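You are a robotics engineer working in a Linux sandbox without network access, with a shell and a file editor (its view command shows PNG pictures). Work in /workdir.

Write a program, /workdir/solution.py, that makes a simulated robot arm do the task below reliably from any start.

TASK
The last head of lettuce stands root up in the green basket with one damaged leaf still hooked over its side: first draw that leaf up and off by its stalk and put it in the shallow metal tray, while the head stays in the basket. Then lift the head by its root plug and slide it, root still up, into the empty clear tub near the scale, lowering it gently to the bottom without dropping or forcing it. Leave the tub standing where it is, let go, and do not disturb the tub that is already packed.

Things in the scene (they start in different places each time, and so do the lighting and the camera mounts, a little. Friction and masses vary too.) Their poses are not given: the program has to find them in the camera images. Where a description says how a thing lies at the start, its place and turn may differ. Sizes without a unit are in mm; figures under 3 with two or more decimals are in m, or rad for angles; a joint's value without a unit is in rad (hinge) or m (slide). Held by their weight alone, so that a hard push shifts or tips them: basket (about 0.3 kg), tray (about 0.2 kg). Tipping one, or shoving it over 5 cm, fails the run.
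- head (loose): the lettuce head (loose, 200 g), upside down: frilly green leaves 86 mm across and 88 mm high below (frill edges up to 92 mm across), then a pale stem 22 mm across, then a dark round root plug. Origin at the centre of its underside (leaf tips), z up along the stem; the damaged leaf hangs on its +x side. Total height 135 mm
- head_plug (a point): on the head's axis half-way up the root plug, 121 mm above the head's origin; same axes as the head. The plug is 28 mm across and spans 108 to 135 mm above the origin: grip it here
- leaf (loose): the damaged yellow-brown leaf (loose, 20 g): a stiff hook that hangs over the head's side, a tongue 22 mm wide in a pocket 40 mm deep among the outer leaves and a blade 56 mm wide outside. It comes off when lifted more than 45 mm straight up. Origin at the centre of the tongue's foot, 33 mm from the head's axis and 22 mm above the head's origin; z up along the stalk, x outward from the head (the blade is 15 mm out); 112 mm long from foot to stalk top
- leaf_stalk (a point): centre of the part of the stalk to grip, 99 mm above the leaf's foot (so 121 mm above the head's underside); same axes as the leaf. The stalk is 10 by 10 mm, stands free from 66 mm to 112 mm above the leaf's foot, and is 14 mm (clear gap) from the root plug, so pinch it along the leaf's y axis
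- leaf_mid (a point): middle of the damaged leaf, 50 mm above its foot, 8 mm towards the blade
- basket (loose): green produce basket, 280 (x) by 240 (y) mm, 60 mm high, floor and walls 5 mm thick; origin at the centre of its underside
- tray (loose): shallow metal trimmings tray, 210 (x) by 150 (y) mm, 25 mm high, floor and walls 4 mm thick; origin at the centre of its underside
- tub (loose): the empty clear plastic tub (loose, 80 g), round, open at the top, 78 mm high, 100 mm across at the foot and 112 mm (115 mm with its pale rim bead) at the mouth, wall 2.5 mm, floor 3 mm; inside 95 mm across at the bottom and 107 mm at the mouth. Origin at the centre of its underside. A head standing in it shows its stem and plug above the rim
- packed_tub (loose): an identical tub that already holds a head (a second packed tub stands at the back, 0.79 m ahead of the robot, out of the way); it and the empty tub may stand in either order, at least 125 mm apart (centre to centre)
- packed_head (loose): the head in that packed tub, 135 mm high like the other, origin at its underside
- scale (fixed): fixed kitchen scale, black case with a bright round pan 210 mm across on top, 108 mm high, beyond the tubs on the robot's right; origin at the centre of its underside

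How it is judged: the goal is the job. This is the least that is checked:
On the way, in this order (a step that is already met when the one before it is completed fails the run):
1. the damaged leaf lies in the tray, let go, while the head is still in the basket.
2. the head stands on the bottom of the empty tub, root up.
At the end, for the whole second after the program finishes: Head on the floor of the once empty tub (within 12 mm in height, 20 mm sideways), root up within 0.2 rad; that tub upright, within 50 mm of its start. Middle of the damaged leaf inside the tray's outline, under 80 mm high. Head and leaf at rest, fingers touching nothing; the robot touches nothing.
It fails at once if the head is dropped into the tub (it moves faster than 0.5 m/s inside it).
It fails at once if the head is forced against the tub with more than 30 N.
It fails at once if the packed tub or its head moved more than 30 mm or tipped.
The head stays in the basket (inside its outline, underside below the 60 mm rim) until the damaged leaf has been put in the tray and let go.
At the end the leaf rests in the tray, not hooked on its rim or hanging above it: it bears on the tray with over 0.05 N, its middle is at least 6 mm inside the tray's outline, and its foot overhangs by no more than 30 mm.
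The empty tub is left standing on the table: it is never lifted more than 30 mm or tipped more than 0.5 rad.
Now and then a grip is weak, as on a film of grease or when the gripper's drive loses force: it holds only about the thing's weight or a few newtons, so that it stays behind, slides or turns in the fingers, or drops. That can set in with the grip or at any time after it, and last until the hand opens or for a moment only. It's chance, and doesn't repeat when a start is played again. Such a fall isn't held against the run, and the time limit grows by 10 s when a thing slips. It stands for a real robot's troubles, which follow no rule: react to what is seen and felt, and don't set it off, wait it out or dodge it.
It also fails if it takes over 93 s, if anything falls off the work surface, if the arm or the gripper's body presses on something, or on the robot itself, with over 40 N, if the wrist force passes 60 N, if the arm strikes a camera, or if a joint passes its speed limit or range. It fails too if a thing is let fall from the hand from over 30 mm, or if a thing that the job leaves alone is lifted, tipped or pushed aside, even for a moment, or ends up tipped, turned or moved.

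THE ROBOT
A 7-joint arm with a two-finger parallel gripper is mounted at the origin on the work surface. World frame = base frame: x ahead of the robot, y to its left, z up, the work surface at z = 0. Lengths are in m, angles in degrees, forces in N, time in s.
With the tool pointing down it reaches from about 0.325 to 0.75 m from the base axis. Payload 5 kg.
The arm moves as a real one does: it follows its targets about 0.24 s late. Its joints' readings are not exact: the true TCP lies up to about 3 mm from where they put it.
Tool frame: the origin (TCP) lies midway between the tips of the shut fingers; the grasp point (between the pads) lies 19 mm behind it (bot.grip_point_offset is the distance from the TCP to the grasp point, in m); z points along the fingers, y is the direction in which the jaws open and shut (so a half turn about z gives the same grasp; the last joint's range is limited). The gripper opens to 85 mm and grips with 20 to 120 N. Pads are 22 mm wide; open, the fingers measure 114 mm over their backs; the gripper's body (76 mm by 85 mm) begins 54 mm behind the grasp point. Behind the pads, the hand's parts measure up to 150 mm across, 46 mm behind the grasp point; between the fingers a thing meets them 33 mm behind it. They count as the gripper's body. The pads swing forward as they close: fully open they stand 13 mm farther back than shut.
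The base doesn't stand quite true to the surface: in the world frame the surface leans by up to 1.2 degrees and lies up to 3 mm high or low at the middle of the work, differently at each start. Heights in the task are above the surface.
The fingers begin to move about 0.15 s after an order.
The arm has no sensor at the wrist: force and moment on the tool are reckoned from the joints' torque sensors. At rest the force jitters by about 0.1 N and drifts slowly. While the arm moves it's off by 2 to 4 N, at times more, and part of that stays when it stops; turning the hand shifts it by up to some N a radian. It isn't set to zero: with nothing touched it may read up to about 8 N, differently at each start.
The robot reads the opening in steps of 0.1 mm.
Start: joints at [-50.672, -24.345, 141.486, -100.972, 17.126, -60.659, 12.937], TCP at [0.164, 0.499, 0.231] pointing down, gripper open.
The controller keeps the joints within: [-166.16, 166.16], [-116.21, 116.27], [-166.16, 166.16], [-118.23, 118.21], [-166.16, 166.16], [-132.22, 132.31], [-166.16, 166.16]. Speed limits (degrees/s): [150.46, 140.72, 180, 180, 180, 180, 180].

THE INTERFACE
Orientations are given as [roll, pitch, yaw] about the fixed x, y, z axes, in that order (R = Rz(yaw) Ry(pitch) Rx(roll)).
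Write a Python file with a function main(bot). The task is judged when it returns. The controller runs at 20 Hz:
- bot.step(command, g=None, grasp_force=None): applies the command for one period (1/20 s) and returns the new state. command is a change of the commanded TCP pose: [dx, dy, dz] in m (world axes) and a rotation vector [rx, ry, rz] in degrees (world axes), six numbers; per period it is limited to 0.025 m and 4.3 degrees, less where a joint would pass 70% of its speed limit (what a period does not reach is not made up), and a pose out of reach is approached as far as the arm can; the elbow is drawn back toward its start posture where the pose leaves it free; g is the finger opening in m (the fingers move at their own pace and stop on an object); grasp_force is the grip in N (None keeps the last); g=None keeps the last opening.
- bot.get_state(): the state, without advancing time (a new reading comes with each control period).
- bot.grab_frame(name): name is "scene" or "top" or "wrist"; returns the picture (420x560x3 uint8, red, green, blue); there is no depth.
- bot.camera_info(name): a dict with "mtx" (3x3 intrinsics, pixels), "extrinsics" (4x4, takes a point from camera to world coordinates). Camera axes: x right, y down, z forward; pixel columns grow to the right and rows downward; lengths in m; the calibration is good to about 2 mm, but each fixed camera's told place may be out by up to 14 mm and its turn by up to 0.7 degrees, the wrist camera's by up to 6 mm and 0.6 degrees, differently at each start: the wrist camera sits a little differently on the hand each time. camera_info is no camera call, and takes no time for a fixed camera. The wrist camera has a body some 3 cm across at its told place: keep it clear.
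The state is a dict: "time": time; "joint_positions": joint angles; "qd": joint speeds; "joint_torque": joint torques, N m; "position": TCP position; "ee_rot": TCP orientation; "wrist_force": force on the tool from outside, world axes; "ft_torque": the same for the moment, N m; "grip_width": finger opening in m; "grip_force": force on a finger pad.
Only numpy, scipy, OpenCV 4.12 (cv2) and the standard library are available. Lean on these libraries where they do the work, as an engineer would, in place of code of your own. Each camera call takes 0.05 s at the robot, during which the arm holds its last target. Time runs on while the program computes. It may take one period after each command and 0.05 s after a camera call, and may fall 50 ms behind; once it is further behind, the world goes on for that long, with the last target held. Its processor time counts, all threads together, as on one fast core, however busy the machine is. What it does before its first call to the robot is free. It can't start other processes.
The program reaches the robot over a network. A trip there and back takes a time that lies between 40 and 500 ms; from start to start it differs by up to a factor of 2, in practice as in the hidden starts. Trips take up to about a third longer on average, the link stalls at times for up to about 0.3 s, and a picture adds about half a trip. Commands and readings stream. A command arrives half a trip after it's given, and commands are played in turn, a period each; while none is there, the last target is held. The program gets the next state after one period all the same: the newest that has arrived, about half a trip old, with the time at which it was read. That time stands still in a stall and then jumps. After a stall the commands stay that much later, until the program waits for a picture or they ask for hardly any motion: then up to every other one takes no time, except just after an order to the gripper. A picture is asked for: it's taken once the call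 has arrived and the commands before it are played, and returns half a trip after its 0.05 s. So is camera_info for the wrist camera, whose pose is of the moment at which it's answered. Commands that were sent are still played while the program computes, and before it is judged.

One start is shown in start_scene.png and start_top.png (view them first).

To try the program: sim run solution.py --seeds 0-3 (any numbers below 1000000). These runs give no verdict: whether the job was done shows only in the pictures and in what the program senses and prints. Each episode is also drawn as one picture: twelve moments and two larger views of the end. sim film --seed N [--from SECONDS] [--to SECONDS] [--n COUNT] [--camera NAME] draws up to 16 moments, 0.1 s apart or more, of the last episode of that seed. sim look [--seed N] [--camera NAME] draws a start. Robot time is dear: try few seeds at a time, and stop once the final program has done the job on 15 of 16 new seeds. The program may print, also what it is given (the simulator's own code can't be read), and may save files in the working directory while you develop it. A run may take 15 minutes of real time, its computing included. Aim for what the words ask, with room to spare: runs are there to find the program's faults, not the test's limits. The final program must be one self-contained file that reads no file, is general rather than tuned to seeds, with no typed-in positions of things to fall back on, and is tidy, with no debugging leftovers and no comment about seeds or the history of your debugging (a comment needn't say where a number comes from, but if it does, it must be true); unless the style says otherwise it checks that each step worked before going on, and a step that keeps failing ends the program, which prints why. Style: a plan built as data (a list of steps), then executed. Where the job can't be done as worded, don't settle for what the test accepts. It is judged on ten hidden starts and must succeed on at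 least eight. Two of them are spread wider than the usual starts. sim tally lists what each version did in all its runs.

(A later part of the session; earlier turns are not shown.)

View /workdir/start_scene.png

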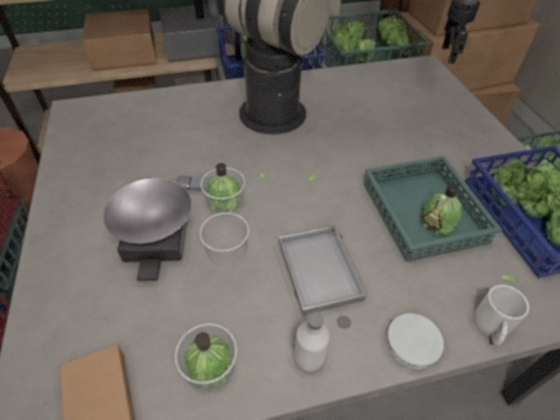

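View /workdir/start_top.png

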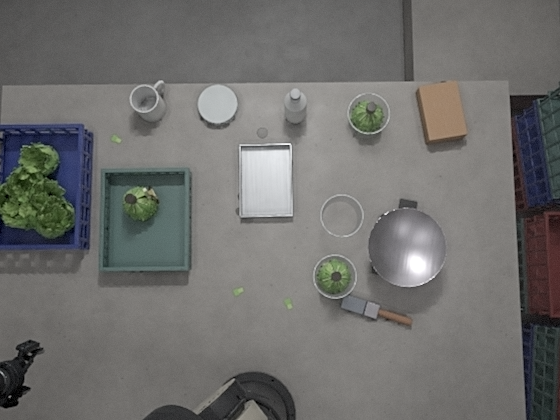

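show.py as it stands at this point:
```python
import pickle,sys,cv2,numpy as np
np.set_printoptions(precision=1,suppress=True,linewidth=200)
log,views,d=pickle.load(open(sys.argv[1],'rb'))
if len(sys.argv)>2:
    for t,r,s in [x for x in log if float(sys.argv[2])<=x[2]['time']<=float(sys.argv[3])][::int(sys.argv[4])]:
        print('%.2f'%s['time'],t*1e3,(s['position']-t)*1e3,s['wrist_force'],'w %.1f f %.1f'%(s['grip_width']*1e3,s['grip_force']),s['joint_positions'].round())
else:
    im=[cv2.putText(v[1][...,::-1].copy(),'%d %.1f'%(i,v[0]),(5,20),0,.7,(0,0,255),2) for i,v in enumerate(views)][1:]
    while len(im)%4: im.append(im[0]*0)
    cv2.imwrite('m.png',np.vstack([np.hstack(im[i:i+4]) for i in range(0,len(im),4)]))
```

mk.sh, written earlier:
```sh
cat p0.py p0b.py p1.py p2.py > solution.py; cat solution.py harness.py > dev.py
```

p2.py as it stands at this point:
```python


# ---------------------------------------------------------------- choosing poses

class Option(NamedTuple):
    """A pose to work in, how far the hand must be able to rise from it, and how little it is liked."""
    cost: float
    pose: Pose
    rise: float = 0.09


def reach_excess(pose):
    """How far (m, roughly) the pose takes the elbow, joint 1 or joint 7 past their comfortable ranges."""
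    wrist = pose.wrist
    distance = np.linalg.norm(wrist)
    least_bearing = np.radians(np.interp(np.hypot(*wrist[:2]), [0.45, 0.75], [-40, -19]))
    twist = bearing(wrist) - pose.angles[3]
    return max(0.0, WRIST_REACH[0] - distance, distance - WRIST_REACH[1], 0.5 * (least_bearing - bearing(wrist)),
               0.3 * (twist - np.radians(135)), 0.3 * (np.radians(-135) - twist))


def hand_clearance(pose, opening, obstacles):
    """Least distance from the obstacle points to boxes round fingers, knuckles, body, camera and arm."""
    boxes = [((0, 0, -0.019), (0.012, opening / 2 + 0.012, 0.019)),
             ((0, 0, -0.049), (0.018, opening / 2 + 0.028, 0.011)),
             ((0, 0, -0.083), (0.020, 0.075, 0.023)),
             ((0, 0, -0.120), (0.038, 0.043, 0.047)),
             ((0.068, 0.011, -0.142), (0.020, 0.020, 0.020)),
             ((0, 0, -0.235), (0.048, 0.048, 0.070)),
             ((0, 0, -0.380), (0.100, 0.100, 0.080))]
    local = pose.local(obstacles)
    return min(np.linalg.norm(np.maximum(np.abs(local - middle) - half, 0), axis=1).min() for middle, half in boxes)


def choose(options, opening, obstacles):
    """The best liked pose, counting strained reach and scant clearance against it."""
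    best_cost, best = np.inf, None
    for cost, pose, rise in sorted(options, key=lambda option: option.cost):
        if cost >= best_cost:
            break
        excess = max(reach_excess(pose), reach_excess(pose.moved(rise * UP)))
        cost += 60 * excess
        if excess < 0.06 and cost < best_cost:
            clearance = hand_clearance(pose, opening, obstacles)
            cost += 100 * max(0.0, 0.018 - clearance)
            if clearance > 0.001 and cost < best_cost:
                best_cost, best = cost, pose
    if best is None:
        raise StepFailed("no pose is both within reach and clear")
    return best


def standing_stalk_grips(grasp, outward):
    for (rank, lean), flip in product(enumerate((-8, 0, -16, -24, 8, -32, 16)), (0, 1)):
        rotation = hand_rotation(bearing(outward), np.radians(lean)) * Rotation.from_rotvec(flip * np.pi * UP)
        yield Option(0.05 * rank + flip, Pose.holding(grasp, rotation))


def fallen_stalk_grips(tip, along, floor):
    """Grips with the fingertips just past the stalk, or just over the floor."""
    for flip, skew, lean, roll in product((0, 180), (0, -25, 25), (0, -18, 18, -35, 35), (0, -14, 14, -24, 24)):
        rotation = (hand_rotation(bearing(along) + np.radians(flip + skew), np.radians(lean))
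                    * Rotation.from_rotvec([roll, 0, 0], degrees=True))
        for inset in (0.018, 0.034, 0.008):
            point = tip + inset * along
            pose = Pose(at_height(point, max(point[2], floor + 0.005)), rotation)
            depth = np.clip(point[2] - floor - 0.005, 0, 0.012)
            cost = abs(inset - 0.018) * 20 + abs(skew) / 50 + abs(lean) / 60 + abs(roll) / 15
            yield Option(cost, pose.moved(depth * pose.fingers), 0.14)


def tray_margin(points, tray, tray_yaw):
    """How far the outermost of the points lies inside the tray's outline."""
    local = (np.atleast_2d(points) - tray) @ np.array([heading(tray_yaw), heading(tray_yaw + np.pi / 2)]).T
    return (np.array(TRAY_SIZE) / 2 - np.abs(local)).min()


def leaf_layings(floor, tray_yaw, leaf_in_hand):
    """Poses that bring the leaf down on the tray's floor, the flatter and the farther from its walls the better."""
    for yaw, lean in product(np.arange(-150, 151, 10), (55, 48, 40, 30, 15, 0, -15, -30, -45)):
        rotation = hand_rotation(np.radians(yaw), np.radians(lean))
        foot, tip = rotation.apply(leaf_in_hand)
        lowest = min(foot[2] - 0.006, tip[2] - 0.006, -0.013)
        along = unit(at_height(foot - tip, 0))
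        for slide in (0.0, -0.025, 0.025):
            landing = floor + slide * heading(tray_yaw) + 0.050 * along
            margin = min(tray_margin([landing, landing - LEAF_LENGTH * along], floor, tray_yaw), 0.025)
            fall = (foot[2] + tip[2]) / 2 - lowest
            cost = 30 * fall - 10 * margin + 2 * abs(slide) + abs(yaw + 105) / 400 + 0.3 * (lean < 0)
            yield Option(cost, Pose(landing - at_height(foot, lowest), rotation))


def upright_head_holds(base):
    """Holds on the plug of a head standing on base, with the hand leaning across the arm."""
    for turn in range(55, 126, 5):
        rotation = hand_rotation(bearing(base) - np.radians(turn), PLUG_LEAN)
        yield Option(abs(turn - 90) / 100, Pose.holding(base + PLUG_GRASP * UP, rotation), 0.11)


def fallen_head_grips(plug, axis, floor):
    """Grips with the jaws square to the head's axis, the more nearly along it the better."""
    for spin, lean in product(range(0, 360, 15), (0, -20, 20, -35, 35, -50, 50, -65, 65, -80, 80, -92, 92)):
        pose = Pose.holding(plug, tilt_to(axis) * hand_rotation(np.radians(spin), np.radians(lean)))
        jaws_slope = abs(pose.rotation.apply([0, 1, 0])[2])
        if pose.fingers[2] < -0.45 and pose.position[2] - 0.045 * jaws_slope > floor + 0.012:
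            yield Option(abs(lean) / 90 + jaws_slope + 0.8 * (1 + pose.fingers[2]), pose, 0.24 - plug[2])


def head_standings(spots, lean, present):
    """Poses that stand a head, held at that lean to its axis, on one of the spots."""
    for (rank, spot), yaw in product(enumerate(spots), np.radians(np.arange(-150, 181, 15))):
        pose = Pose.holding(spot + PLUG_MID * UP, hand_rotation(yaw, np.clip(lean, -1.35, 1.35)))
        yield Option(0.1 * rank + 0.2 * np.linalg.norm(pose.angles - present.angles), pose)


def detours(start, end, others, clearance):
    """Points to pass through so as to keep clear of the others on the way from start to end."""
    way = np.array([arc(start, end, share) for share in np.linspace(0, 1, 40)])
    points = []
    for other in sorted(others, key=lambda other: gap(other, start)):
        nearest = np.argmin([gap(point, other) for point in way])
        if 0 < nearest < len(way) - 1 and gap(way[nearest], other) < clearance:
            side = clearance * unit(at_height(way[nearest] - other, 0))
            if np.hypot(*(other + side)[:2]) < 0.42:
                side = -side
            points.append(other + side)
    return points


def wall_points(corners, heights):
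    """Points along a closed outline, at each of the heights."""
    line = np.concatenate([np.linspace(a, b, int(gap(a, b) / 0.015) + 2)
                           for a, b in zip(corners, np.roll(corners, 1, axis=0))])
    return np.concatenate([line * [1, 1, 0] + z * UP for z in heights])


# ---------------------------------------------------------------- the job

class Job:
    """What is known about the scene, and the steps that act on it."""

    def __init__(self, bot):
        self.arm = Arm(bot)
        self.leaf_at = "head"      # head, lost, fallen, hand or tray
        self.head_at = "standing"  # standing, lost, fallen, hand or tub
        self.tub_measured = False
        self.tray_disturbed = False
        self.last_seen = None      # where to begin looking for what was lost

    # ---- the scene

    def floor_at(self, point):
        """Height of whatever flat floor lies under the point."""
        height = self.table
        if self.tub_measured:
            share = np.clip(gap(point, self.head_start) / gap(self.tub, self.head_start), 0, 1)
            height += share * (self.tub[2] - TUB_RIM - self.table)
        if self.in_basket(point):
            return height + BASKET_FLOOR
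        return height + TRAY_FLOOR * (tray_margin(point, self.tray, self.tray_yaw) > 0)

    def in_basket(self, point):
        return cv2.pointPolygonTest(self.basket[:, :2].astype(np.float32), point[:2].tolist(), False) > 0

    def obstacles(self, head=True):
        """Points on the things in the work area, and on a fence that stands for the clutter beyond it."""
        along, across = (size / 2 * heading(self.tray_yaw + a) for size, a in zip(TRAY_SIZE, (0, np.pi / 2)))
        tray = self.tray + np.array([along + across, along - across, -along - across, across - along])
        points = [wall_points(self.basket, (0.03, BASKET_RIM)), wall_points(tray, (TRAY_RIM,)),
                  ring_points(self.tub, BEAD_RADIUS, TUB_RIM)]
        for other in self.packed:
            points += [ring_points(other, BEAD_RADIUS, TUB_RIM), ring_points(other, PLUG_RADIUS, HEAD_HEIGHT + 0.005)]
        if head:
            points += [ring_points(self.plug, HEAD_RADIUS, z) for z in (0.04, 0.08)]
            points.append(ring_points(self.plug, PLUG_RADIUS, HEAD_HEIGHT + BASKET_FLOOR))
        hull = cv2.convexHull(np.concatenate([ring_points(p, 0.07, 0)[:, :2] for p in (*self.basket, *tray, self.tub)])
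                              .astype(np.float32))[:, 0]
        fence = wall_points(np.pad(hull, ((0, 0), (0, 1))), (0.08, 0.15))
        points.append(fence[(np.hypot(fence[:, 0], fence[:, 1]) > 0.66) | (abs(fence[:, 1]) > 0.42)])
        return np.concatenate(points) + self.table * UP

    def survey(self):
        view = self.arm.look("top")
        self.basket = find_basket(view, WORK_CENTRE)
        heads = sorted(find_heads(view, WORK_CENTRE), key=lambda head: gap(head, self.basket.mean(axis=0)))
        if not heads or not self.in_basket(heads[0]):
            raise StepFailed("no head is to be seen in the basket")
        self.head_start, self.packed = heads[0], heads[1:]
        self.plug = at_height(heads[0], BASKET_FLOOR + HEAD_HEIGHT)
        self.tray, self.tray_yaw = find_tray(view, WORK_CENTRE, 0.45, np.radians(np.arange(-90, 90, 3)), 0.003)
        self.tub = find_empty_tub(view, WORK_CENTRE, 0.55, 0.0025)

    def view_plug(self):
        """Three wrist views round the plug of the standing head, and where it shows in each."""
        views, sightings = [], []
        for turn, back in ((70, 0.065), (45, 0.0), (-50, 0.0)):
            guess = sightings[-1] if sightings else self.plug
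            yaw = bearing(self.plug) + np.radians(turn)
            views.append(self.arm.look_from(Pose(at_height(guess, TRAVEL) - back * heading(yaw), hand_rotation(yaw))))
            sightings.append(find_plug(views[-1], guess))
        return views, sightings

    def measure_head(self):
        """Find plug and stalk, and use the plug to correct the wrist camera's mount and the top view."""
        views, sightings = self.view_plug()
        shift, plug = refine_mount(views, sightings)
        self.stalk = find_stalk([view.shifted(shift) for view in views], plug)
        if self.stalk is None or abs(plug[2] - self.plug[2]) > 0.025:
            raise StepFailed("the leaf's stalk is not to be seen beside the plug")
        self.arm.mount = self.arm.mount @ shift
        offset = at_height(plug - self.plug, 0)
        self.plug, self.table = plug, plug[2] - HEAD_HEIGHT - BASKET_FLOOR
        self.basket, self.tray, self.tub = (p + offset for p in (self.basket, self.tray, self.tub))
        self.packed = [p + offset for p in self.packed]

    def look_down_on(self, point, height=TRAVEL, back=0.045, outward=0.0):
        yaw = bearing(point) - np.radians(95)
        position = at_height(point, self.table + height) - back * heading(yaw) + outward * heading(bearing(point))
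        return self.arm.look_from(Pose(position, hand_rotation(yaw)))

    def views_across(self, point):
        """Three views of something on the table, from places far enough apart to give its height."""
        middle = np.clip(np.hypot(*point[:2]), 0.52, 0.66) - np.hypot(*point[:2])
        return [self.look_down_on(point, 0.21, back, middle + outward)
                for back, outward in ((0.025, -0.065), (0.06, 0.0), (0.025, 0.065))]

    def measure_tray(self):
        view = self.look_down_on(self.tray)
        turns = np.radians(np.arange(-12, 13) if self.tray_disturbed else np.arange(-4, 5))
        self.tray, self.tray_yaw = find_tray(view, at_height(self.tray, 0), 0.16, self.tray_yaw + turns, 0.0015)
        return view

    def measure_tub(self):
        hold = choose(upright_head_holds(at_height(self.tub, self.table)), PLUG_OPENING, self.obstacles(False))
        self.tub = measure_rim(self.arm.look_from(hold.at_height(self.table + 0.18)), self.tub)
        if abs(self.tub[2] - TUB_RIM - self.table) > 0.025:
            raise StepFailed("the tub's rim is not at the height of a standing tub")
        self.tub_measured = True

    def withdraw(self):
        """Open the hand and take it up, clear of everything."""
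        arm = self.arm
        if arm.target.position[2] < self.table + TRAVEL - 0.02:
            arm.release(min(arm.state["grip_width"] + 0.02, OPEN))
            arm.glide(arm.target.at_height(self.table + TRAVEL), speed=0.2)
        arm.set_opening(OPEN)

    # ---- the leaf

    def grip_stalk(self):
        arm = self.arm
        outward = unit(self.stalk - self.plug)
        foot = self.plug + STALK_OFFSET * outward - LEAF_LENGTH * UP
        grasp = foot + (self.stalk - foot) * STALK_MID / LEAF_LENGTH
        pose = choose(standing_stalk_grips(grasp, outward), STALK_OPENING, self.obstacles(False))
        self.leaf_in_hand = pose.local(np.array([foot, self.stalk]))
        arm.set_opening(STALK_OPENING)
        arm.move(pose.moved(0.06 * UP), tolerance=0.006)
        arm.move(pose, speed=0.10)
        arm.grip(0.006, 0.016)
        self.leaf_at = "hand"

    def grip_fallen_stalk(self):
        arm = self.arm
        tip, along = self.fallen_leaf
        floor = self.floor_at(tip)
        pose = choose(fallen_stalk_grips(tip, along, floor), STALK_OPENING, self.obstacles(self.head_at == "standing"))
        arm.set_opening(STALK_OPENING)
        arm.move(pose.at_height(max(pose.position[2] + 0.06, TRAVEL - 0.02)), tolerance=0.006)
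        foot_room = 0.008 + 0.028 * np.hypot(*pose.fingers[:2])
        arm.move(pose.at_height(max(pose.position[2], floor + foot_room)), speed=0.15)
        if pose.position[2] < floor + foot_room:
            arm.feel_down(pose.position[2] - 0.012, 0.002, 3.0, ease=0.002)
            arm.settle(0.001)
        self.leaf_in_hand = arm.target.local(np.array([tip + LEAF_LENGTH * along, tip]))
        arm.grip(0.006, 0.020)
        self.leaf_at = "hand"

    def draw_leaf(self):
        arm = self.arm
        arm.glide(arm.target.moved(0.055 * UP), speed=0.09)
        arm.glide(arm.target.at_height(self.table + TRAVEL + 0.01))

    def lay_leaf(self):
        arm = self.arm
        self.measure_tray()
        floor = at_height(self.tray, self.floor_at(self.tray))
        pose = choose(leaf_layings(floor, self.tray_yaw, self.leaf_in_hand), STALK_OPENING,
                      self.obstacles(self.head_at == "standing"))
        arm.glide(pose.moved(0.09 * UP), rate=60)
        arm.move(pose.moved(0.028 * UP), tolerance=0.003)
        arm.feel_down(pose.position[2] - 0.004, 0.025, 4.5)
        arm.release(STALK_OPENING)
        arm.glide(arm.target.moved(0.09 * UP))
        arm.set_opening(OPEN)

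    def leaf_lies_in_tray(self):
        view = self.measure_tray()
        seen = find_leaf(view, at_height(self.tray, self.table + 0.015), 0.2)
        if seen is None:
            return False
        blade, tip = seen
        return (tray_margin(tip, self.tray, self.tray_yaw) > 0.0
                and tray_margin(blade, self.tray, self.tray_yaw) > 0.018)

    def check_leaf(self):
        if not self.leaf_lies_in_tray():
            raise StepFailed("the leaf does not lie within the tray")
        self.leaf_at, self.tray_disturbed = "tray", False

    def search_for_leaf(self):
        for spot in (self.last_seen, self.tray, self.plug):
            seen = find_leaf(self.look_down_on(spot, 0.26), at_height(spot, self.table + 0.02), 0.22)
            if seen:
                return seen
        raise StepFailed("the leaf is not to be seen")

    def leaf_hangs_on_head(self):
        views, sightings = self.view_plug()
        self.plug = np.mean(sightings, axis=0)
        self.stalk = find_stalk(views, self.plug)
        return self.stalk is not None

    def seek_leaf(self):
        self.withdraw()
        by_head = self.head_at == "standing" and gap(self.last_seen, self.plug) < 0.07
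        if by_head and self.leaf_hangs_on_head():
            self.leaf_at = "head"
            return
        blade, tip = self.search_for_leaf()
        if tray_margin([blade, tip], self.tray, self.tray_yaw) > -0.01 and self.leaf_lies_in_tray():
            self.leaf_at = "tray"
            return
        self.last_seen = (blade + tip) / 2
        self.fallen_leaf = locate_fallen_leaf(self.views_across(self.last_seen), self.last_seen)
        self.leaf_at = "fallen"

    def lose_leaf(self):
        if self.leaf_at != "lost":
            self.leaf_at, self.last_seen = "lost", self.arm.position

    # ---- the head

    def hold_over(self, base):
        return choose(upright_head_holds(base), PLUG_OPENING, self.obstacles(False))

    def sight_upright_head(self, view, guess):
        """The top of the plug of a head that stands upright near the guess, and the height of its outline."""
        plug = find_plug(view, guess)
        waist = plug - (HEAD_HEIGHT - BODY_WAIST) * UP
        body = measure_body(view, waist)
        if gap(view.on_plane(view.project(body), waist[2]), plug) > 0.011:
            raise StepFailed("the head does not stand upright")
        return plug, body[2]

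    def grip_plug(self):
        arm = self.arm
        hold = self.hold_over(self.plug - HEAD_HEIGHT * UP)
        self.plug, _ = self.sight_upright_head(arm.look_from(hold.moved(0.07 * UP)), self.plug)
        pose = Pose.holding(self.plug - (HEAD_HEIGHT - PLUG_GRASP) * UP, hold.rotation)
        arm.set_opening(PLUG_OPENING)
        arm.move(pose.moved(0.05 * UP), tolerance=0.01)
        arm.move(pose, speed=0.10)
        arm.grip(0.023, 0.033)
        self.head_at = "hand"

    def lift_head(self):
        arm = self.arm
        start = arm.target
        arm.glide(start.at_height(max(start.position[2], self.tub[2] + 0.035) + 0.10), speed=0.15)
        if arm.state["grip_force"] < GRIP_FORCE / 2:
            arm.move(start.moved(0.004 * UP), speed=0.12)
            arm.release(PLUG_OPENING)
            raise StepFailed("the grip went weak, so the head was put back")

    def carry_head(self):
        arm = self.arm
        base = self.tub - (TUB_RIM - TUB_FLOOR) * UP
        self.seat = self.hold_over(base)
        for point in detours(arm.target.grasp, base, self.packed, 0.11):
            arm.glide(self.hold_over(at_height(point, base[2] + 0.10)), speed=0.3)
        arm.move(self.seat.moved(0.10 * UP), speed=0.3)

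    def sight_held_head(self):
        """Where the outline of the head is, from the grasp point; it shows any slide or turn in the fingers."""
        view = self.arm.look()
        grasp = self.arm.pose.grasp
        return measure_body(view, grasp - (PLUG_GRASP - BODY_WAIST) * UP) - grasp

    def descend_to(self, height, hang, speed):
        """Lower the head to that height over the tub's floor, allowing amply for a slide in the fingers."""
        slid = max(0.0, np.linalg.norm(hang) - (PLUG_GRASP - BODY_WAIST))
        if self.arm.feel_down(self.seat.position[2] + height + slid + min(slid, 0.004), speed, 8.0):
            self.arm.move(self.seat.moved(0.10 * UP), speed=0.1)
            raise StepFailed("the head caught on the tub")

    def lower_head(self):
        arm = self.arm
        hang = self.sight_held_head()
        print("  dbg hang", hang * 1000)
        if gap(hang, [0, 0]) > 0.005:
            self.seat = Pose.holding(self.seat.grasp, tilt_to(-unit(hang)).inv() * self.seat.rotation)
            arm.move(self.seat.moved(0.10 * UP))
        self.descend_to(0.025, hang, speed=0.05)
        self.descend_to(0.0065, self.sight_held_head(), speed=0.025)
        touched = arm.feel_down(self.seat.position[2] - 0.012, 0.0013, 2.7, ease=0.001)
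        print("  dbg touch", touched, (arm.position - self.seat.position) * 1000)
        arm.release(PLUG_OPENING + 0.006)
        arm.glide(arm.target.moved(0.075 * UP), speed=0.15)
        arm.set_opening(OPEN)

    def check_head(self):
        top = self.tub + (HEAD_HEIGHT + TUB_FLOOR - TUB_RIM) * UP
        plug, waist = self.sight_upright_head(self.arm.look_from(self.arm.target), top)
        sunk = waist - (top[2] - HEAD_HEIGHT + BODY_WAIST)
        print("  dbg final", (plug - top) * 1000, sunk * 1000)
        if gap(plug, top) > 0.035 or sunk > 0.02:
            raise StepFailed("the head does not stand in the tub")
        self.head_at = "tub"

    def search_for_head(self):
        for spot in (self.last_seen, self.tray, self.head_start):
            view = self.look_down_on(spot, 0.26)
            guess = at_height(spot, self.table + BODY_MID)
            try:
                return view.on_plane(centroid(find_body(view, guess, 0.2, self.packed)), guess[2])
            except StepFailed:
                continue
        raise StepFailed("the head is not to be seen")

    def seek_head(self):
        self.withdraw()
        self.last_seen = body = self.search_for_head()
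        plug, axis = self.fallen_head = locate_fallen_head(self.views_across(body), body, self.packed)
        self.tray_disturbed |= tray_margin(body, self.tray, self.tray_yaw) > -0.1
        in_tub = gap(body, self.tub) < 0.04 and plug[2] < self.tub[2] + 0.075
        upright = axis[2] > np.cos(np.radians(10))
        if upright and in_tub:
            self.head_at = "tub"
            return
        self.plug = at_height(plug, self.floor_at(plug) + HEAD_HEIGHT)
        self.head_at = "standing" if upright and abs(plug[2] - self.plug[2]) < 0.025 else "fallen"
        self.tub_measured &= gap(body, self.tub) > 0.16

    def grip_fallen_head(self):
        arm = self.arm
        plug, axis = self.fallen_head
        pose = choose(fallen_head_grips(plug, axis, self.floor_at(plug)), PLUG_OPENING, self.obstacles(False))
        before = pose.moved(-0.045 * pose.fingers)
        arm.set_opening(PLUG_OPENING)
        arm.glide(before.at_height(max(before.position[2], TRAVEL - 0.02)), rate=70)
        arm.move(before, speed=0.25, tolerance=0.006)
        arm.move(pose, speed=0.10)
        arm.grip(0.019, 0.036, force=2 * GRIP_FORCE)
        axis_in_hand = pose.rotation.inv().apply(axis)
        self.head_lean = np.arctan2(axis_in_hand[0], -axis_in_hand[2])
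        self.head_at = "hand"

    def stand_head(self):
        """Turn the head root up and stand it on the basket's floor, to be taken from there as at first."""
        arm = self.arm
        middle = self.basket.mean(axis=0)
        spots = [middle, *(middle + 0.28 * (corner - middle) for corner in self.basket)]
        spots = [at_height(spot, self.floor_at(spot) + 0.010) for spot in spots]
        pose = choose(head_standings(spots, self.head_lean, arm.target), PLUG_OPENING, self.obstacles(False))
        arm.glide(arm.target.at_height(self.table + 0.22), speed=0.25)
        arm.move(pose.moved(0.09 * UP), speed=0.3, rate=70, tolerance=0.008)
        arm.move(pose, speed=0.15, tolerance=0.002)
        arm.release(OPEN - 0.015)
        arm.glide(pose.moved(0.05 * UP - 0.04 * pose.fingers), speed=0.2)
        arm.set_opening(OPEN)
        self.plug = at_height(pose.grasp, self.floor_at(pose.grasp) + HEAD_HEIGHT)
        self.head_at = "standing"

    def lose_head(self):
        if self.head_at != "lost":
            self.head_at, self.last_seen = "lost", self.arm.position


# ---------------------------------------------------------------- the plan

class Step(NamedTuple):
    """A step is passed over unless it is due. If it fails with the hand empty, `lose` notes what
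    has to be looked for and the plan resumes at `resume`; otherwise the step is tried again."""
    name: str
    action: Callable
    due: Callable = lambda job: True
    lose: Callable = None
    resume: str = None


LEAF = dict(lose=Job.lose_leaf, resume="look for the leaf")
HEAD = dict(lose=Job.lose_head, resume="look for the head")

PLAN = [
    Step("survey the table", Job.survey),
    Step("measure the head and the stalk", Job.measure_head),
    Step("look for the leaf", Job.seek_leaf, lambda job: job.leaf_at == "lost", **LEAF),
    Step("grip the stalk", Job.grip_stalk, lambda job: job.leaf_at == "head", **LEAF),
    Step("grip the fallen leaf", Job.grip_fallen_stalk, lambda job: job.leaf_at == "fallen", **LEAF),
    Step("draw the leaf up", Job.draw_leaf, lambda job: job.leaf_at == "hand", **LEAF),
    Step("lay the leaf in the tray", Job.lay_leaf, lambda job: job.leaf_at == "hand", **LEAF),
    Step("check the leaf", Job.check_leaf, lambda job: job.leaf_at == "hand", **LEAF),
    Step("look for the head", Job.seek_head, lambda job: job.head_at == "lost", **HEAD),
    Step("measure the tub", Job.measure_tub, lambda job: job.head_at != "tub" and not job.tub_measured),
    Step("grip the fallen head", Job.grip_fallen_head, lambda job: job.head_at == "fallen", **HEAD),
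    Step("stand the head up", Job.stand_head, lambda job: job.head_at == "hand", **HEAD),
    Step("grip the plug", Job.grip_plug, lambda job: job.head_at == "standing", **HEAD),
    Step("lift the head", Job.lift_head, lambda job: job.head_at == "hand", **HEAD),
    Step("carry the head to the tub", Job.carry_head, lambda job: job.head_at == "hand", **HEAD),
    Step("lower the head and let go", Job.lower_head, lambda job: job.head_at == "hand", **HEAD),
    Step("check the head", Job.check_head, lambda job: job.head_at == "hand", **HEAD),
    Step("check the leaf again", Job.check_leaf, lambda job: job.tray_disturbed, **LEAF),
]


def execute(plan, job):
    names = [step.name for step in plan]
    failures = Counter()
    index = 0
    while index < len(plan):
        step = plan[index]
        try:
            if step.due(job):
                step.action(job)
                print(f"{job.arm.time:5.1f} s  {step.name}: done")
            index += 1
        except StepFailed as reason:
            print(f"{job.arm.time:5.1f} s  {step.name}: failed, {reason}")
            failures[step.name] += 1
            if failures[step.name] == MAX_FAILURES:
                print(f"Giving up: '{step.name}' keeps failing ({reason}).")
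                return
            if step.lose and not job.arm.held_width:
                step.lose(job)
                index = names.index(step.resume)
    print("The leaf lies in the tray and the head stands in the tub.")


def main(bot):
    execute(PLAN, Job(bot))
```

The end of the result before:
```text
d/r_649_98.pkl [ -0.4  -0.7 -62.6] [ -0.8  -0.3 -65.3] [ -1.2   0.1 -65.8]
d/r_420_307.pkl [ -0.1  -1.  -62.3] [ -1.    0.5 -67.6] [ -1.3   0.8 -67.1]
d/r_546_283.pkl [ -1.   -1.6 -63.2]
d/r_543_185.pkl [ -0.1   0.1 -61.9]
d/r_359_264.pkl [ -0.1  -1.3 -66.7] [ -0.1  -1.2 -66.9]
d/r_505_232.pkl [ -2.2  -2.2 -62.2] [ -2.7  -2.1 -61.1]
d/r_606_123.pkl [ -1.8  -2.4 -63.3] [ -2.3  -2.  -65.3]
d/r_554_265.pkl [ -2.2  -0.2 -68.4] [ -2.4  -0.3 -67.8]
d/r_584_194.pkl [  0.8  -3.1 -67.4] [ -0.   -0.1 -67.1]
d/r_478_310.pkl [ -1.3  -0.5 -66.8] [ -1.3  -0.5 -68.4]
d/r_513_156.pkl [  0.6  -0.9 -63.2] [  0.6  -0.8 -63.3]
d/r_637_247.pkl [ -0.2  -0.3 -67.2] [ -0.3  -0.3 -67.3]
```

```bash
cd /workdir; python3 - <<'E'
s=open('p2.py').read()
s=s.replace('''        slid = max(0.0, np.linalg.norm(hang) - (PLUG_GRASP - BODY_WAIST))
        if self.arm.feel_down(self.seat.position[2] + height + slid + min(slid, 0.004), speed, 8.0):''','''        slid = np.linalg.norm(hang) - (PLUG_GRASP - BODY_WAIST)
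        allowance = slid + 0.004 if slid > 0.003 else 0.0
        if self.arm.feel_down(self.seat.position[2] + height + allowance, speed, 8.0):''')
open('p2.py','w').write(s)
E
sh mk.sh; sim run il.py --seeds 16-19 | grep -v 'drawn\|printed\|survey'
```

```text
seed 16: stopped at 28.35 s: the force at the wrist passed 60 N (28.35 s, 0.14 s of it while the program computed)
  peaks (forces smoothed over 0.04 s; joint_speed as a share of its limit): {'wrist_N': 64.79, 'joint_speed': 0.41}
      8.2 s  measure the head and the stalk: done
     12.9 s  grip the stalk: done
     14.3 s  draw the leaf up: done
      inject 48 [0.543 0.188 0.197]
     16.2 s  lay the leaf in the tray: failed, it slipped out of the fingers
     23.1 s  look for the leaf: done
seed 17: ran (81.32 s, 0.15 s of it while the program computed)
  peaks (forces smoothed over 0.04 s; joint_speed as a share of its limit): {'wrist_N': 20.88, 'joint_speed': 0.39}
      8.7 s  measure the head and the stalk: done
     12.4 s  grip the stalk: done
     13.8 s  draw the leaf up: done
      inject 53 [0.6   0.203 0.203]
     15.9 s  lay the leaf in the tray: failed, it slipped out of the fingers
     23.4 s  look for the leaf: done
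     38.4 s  grip the fallen leaf: done
     40.2 s  draw the leaf up: done
     49.8 s  lay the leaf in the tray: done
     52.3 s  check the leaf: done
     54.4 s  measure the tub: done
     60.4 s  grip the plug: done
     61.5 s  lift the head: done
     64.5 s  carry the head to the tub: done
      dbg hang [ -0.108  -0.676 -62.601]
      dbg touch True [ 0.162 -0.127 -2.553]
     78.8 s  lower the head and let go: done
      dbg final [ 0.608 -1.118  0.   ] 5.931245149146052
     79.8 s  check the head: done
    The leaf lies in the tray and the head stands in the tub.
    d/r_550_251.pkl qmin [-148.  -57.  124. -116.    6.  -84.  -64.] qmax [-51. -19. 163. -56.  38. -46. 116.] {'table': np.float64(0.0054900548255970615), 'tub': array([ 0.586, -0.201,  0.079]), 'fallen_leaf': (array([0.434, 0.086, 0.029]), array([ 0.952, -0.112, -0.283]))}
seed 18: ran (68.7 s, 0.13 s of it while the program computed)
  peaks (forces smoothed over 0.04 s; joint_speed as a share of its limit): {'wrist_N': 9.44, 'joint_speed': 0.39}
      8.4 s  measure the head and the stalk: done
     12.3 s  grip the stalk: done
      inject 27 [0.501 0.143 0.156]
     13.6 s  draw the leaf up: done
     14.4 s  lay the leaf in the tray: failed, it slipped out of the fingers
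     22.3 s  look for the leaf: done
     26.0 s  grip the stalk: done
     27.4 s  draw the leaf up: done
     37.2 s  lay the leaf in the tray: done
     39.9 s  check the leaf: done
     42.0 s  measure the tub: done
     47.9 s  grip the plug: done
     49.0 s  lift the head: done
     52.3 s  carry the head to the tub: done
      dbg hang [ -0.754  -2.842 -63.414]
      dbg touch True [ 0.024 -0.085 -1.824]
     66.1 s  lower the head and let go: done
      dbg final [-0.665 -2.403  0.   ] 4.116047671316014
     67.2 s  check the head: done
    The leaf lies in the tray and the head stands in the tub.
    d/r_471_142.pkl qmin [-155.  -86.  115. -118.   -2.  -73.  -56.] qmax [-51. -14. 164. -65.  44. -30. 123.] {'table': np.float64(0.001406296990272675), 'tub': array([ 0.583, -0.301,  0.082])}
seed 19: ran (67.88 s, 0.09 s of it while the program computed)
  peaks (forces smoothed over 0.04 s; joint_speed as a share of its limit): {'wrist_N': 14.02, 'joint_speed': 0.47}
      8.7 s  measure the head and the stalk: done
     12.3 s  grip the stalk: done
      inject 26 [0.525 0.28  0.145]
     13.6 s  draw the leaf up: done
     14.4 s  lay the leaf in the tray: failed, it slipped out of the fingers
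     23.4 s  look for the leaf: done
     26.8 s  grip the stalk: done
     28.2 s  draw the leaf up: done
     36.8 s  lay the leaf in the tray: done
     39.1 s  check the leaf: done
     41.2 s  measure the tub: done
     47.2 s  grip the plug: done
     48.3 s  lift the head: done
     51.4 s  carry the head to the tub: done
      dbg hang [ -0.307  -2.162 -63.816]
      dbg touch True [-0.031  0.124 -1.546]
     65.5 s  lower the head and let go: done
      dbg final [-0.22  -1.669  0.   ] 2.074156301302969
     66.4 s  check the head: done
    The leaf lies in the tray and the head stands in the tub.
    d/r_497_285.pkl qmin [-130.  -77.  122. -116.    2.  -74.  -63.] qmax [-51. -17. 162. -74.  39. -42. 147.] {'table': np.float64(-0.0007250987853875636), 'tub': array([ 0.46 , -0.18 ,  0.075])}
4 run
```

```bash
cd /workdir; ls -t d | head -4; sim film --seed 16 --from 22 --to 28.3 --n 8 --camera wrist; python3 show.py d/r_550_251.pkl 23 39 12 | cut -c1-120;  python3 show.py d/r_550_251.pkl
```

View /workdir/m.png

```text
r_550_251.pkl
r_497_285.pkl
r_471_142.pkl
r_637_247.pkl
picture: /workdir/pics/part_1_16.png
23.48 [574.2 125.3 215.5] [-0.2 -0.  -0.1] [ 4.9 -2.3 -0.8] w 85.0 f 0.0 [-119.  -36.  144.  -87.   23.  -64.  105.]
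24.09 [534.7 112.9 202.2] [38.3 12.5 12.7] [ 5.  -3.6 -0.3] w 52.3 f 0.0 [-120.  -36.  145.  -87.   22.  -64.  104.]
24.63 [461.9  91.6 177.9] [70.3 21.4 23.5] [ 6.5 -1.8 -1.4] w 30.0 f 0.0 [-125.  -33.  153.  -90.   19.  -66.   84.]
25.27 [438.4  85.1 170. ] [21.1  5.1  7.4] [ 6.  -0.1 -0.9] w 30.0 f 0.0 [-131.  -31.  162.  -94.   20.  -69.   41.]
25.87 [438.4  85.1 156.7] [ 0.7 -0.1 13.6] [ 5.  -1.1 -2. ] w 30.0 f 0.0 [-131.  -32.  161.  -96.   23.  -69.   27.]
26.46 [438.4  85.1  77.5] [ 0.2  0.6 76.9] [ 5.2  0.1 -1.3] w 30.0 f 0.0 [-130.  -34.  159.  -97.   24.  -67.   25.]
27.09 [438.4  85.1  22.5] [-0.1 -0.1 48.4] [ 6.2  0.1 -1. ] w 30.0 f 0.0 [-132.  -43.  161.  -99.   29.  -58.   20.]
27.67 [438.4  85.1  22.1] [-0.3 -0.3  1.7] [ 5.3 -0.6 -1.6] w 30.0 f 0.0 [-133.  -49.  162.  -99.   32.  -53.   17.]
28.28 [438.4  85.1  21.4] [ 0.1 -0.   0.7] [ 4.7 -0.9 -1.1] w 30.0 f 0.0 [-133.  -49.  162.  -99.   32.  -53.   17.]
28.88 [438.4  85.1  20.2] [ 0.1 -0.   1. ] [ 5.2 -0.2 -1.7] w 30.0 f 0.0 [-133.  -49.  162.  -99.   32.  -52.   17.]
29.29 [438.4  85.1  19. ] [ 0.1 -0.   1.4] [ 5.6 -0.2 -1.3] w 30.0 f 0.0 [-133.  -49.  162.  -99.   32.  -52.   17.]
30.06 [438.4  85.1  17.8] [ 0.1 -0.   1.1] [ 5.3 -0.9 -0.7] w 30.0 f 0.0 [-133.  -50.  162.  -99.   32.  -52.   17.]
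30.66 [438.4  85.1  16.6] [ 0.1 -0.   1.2] [ 5.3 -0.7 -0.2] w 30.0 f 0.0 [-133.  -50.  162.  -99.   32.  -52.   16.]
31.27 [438.4  85.1  15.4] [0.1 0.  1.1] [ 5.5 -1.2 -1.4] w 30.0 f 0.0 [-133.  -50.  163.  -99.   32.  -52.   16.]
31.86 [438.4  85.1  14.2] [0.1 0.  1.1] [ 5.1 -1.5 -1.6] w 30.0 f 0.0 [-133.  -50.  163.  -99.   32.  -52.   16.]
32.48 [438.4  85.1  13. ] [ 0.1 -0.   1. ] [ 5.2 -1.6 -0.8] w 30.0 f 0.0 [-133.  -50.  163.  -99.   32.  -52.   16.]
33.08 [438.4  85.1  11.8] [ 0.1 -0.   1.1] [ 5.3 -1.6 -1.2] w 30.0 f 0.0 [-133.  -50.  163.  -99.   33.  -52.   16.]
33.68 [438.4  85.1  10.6] [ 0.1 -0.   1.1] [ 4.8 -1.3 -0.9] w 30.0 f 0.0 [-133.  -51.  163.  -99.   33.  -52.   16.]
34.28 [438.4  85.1   9.4] [ 0.1 -0.   1.1] [ 5.2 -1.5 -0.5] w 30.0 f 0.0 [-133.  -51.  163.  -99.   33.  -51.   16.]
34.86 [438.4  85.1   8.2] [ 0.1 -0.   1.1] [ 4.9 -0.7 -1.2] w 30.0 f 0.0 [-133.  -51.  163.  -99.   33.  -51.   16.]
35.46 [438.4  85.1   7. ] [ 0.1 -0.   1.1] [ 4.8 -0.7 -0.9] w 30.0 f 0.0 [-133.  -51.  163.  -99.   33.  -51.   16.]
36.08 [438.4  85.1   5.8] [0.1 0.  1.1] [ 4.6 -0.6 -1.1] w 30.0 f 0.0 [-133.  -51.  163.  -99.   33.  -51.   16.]
36.61 [438.4  85.1   4.6] [ 0.1 -0.   1.2] [ 4.5 -0.1 -0.9] w 30.0 f 0.1 [-133.  -51.  163.  -98.   33.  -51.   16.]
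37.29 [438.4  85.1   7.6] [ 0.1  0.  -2.5] [ 3.6 -0.  19.9] w 30.0 f 10.4 [-133.  -51.  163.  -98.   33.  -51.   16.]
37.88 [438.4  85.1   7.6] [ 0.2  0.2 -0.2] [ 5.6 -0.7 -1.1] w 30.0 f 0.0 [-133.  -51.  163.  -99.   33.  -51.   16.]
38.48 [438.4  85.1   8. ] [ 0.1  0.  -0.3] [ 4.6 -0.3 -0.9] w 9.4 f 24.4 [-133.  -51.  163.  -99.   33.  -51.   16.]
```

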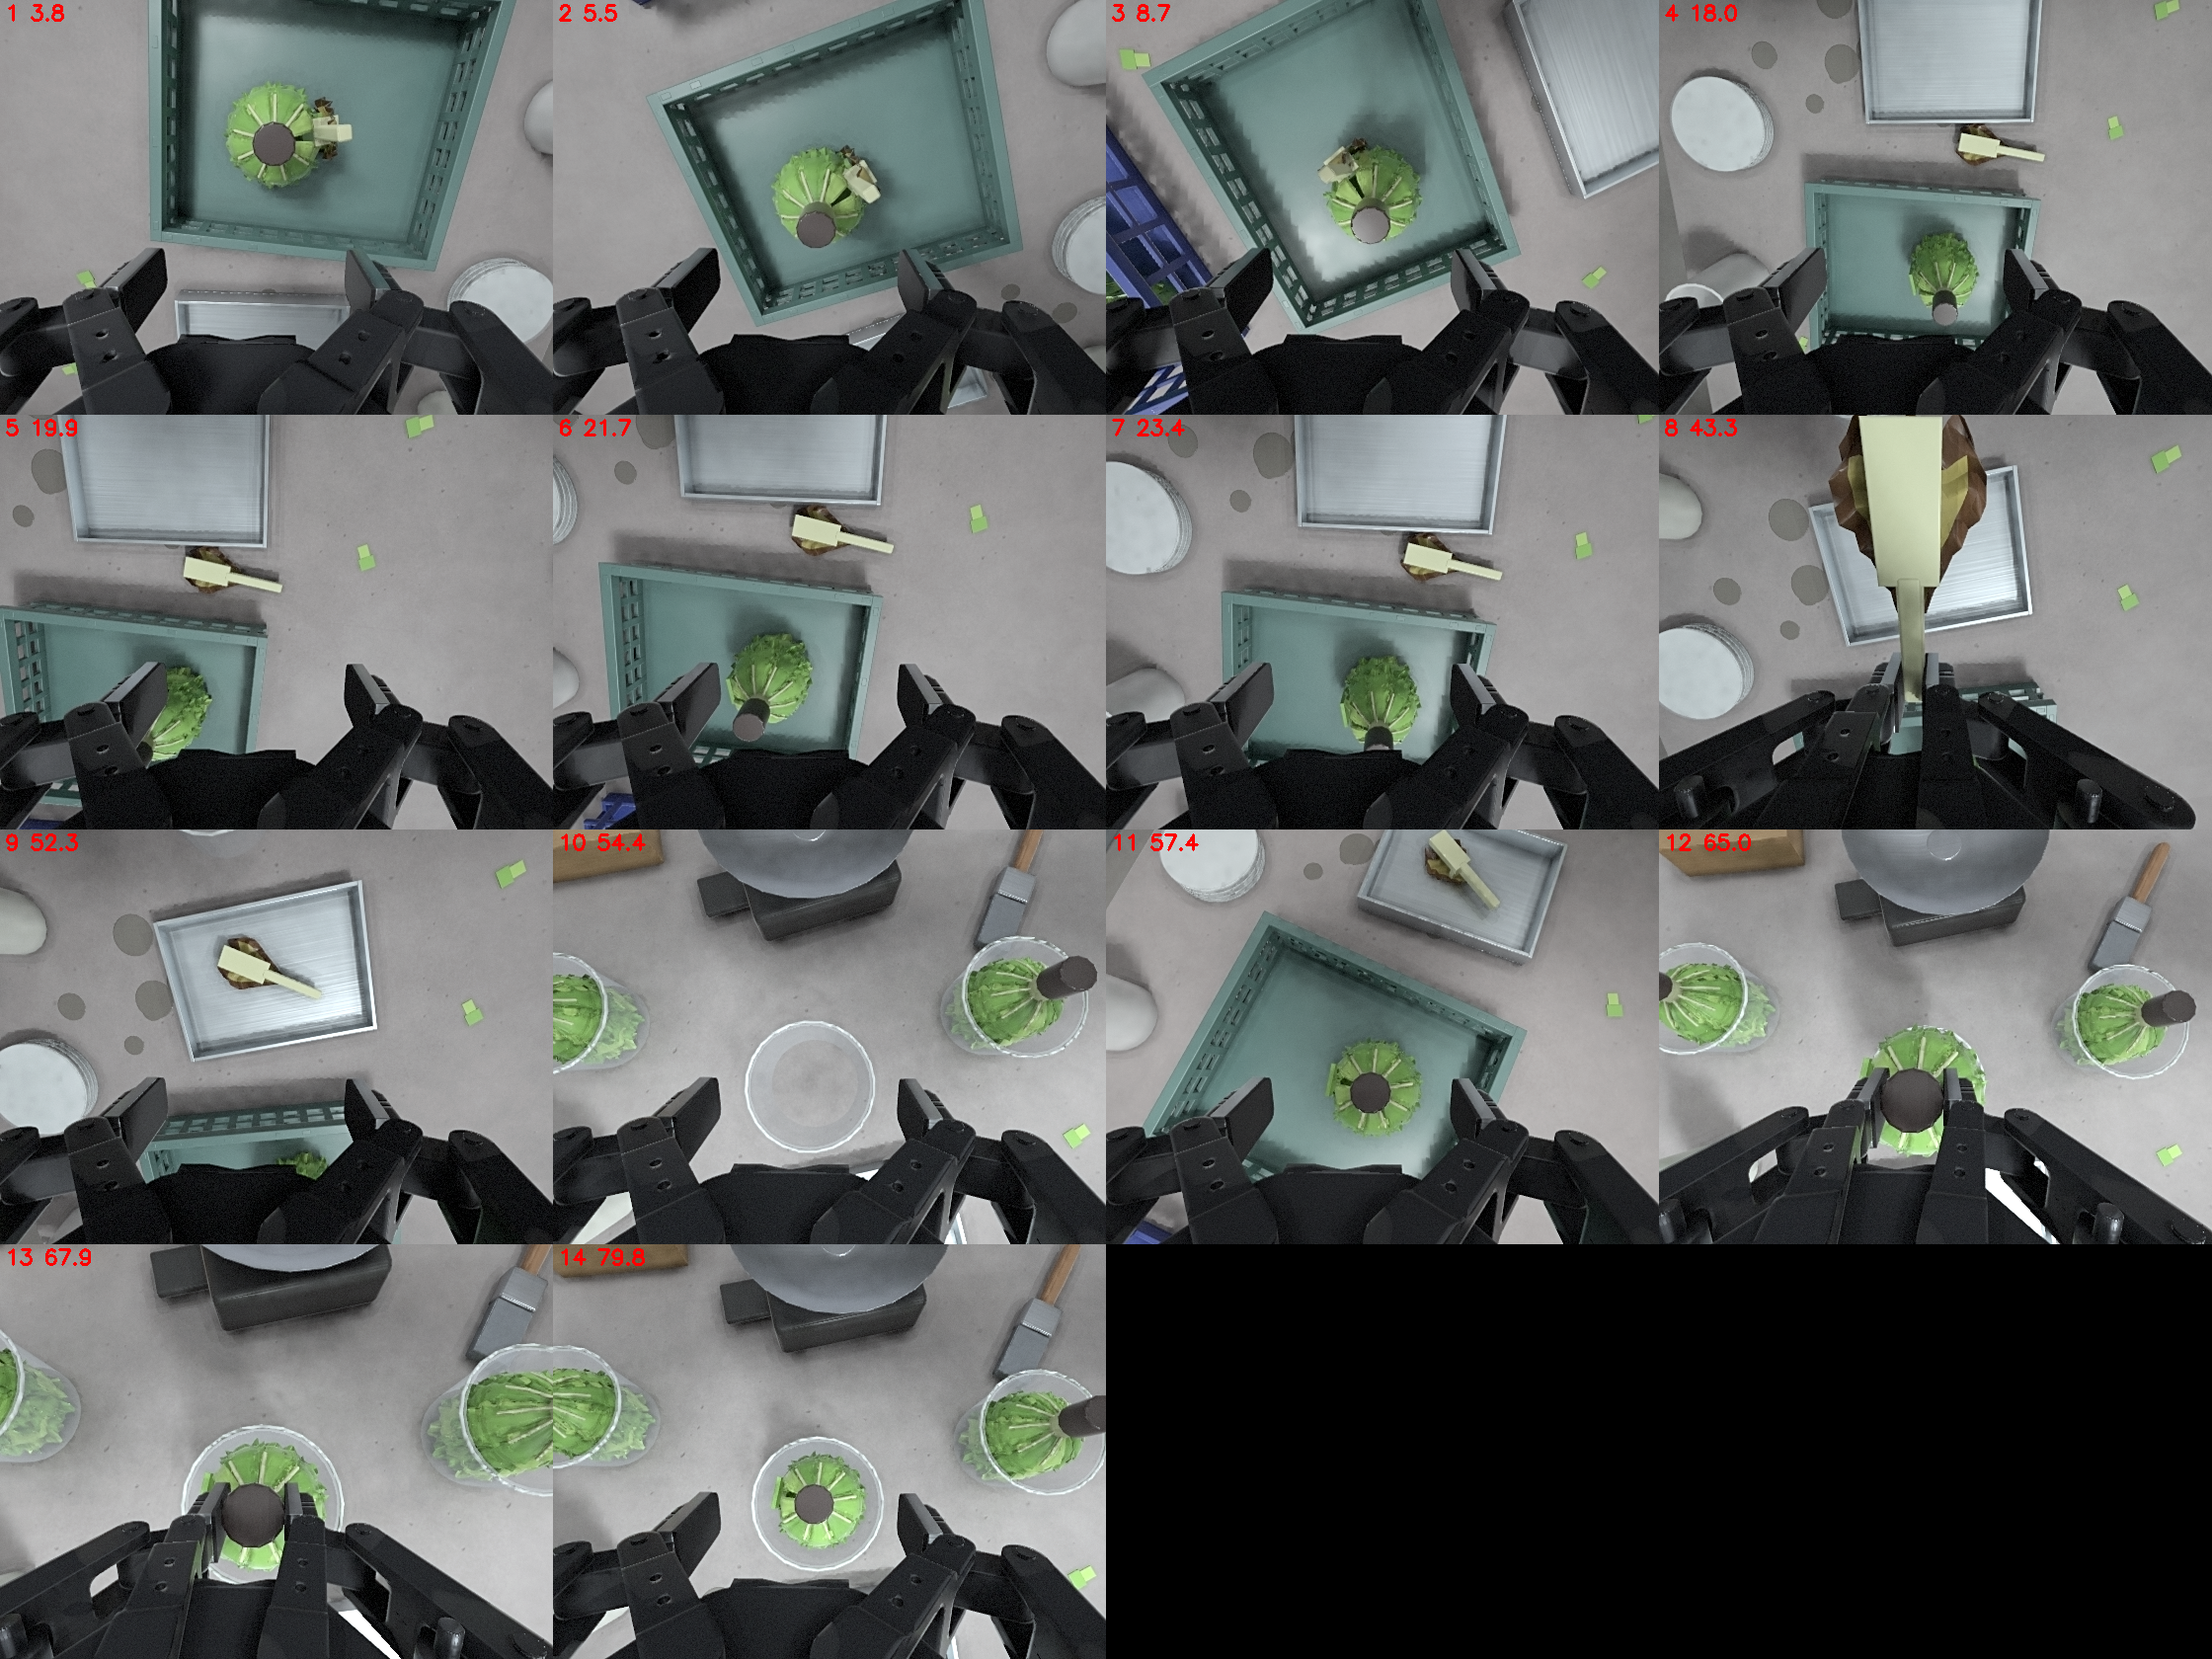

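View /workdir/pics/part_1_16.png

```bash
cd /workdir; ls -t pics | head -5; cp $(ls -t pics/film_*_16.png | head -1) z.png
```

View /workdir/z.png

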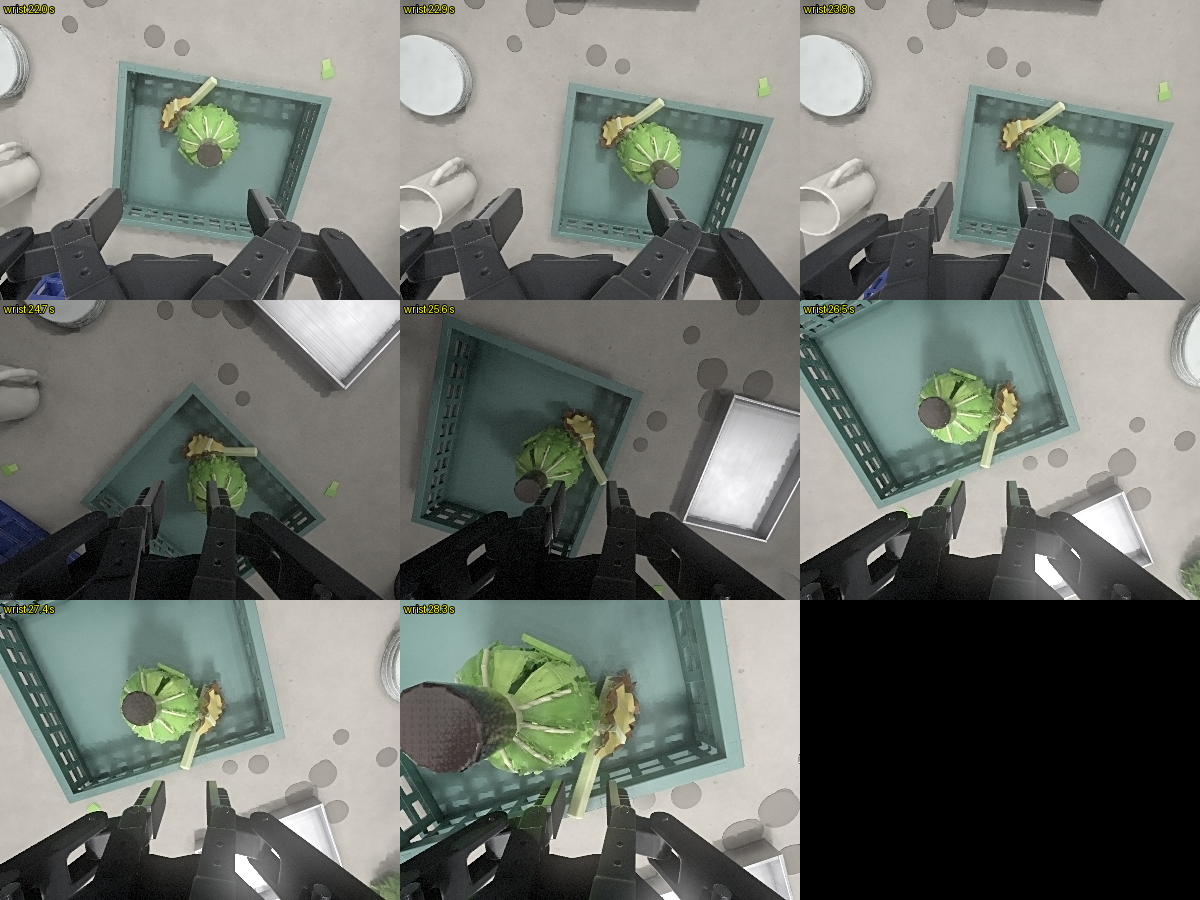

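```text
part_1_16.png
film_29_19.png
film_29_18.png
film_29_17.png
film_29_16.png
```

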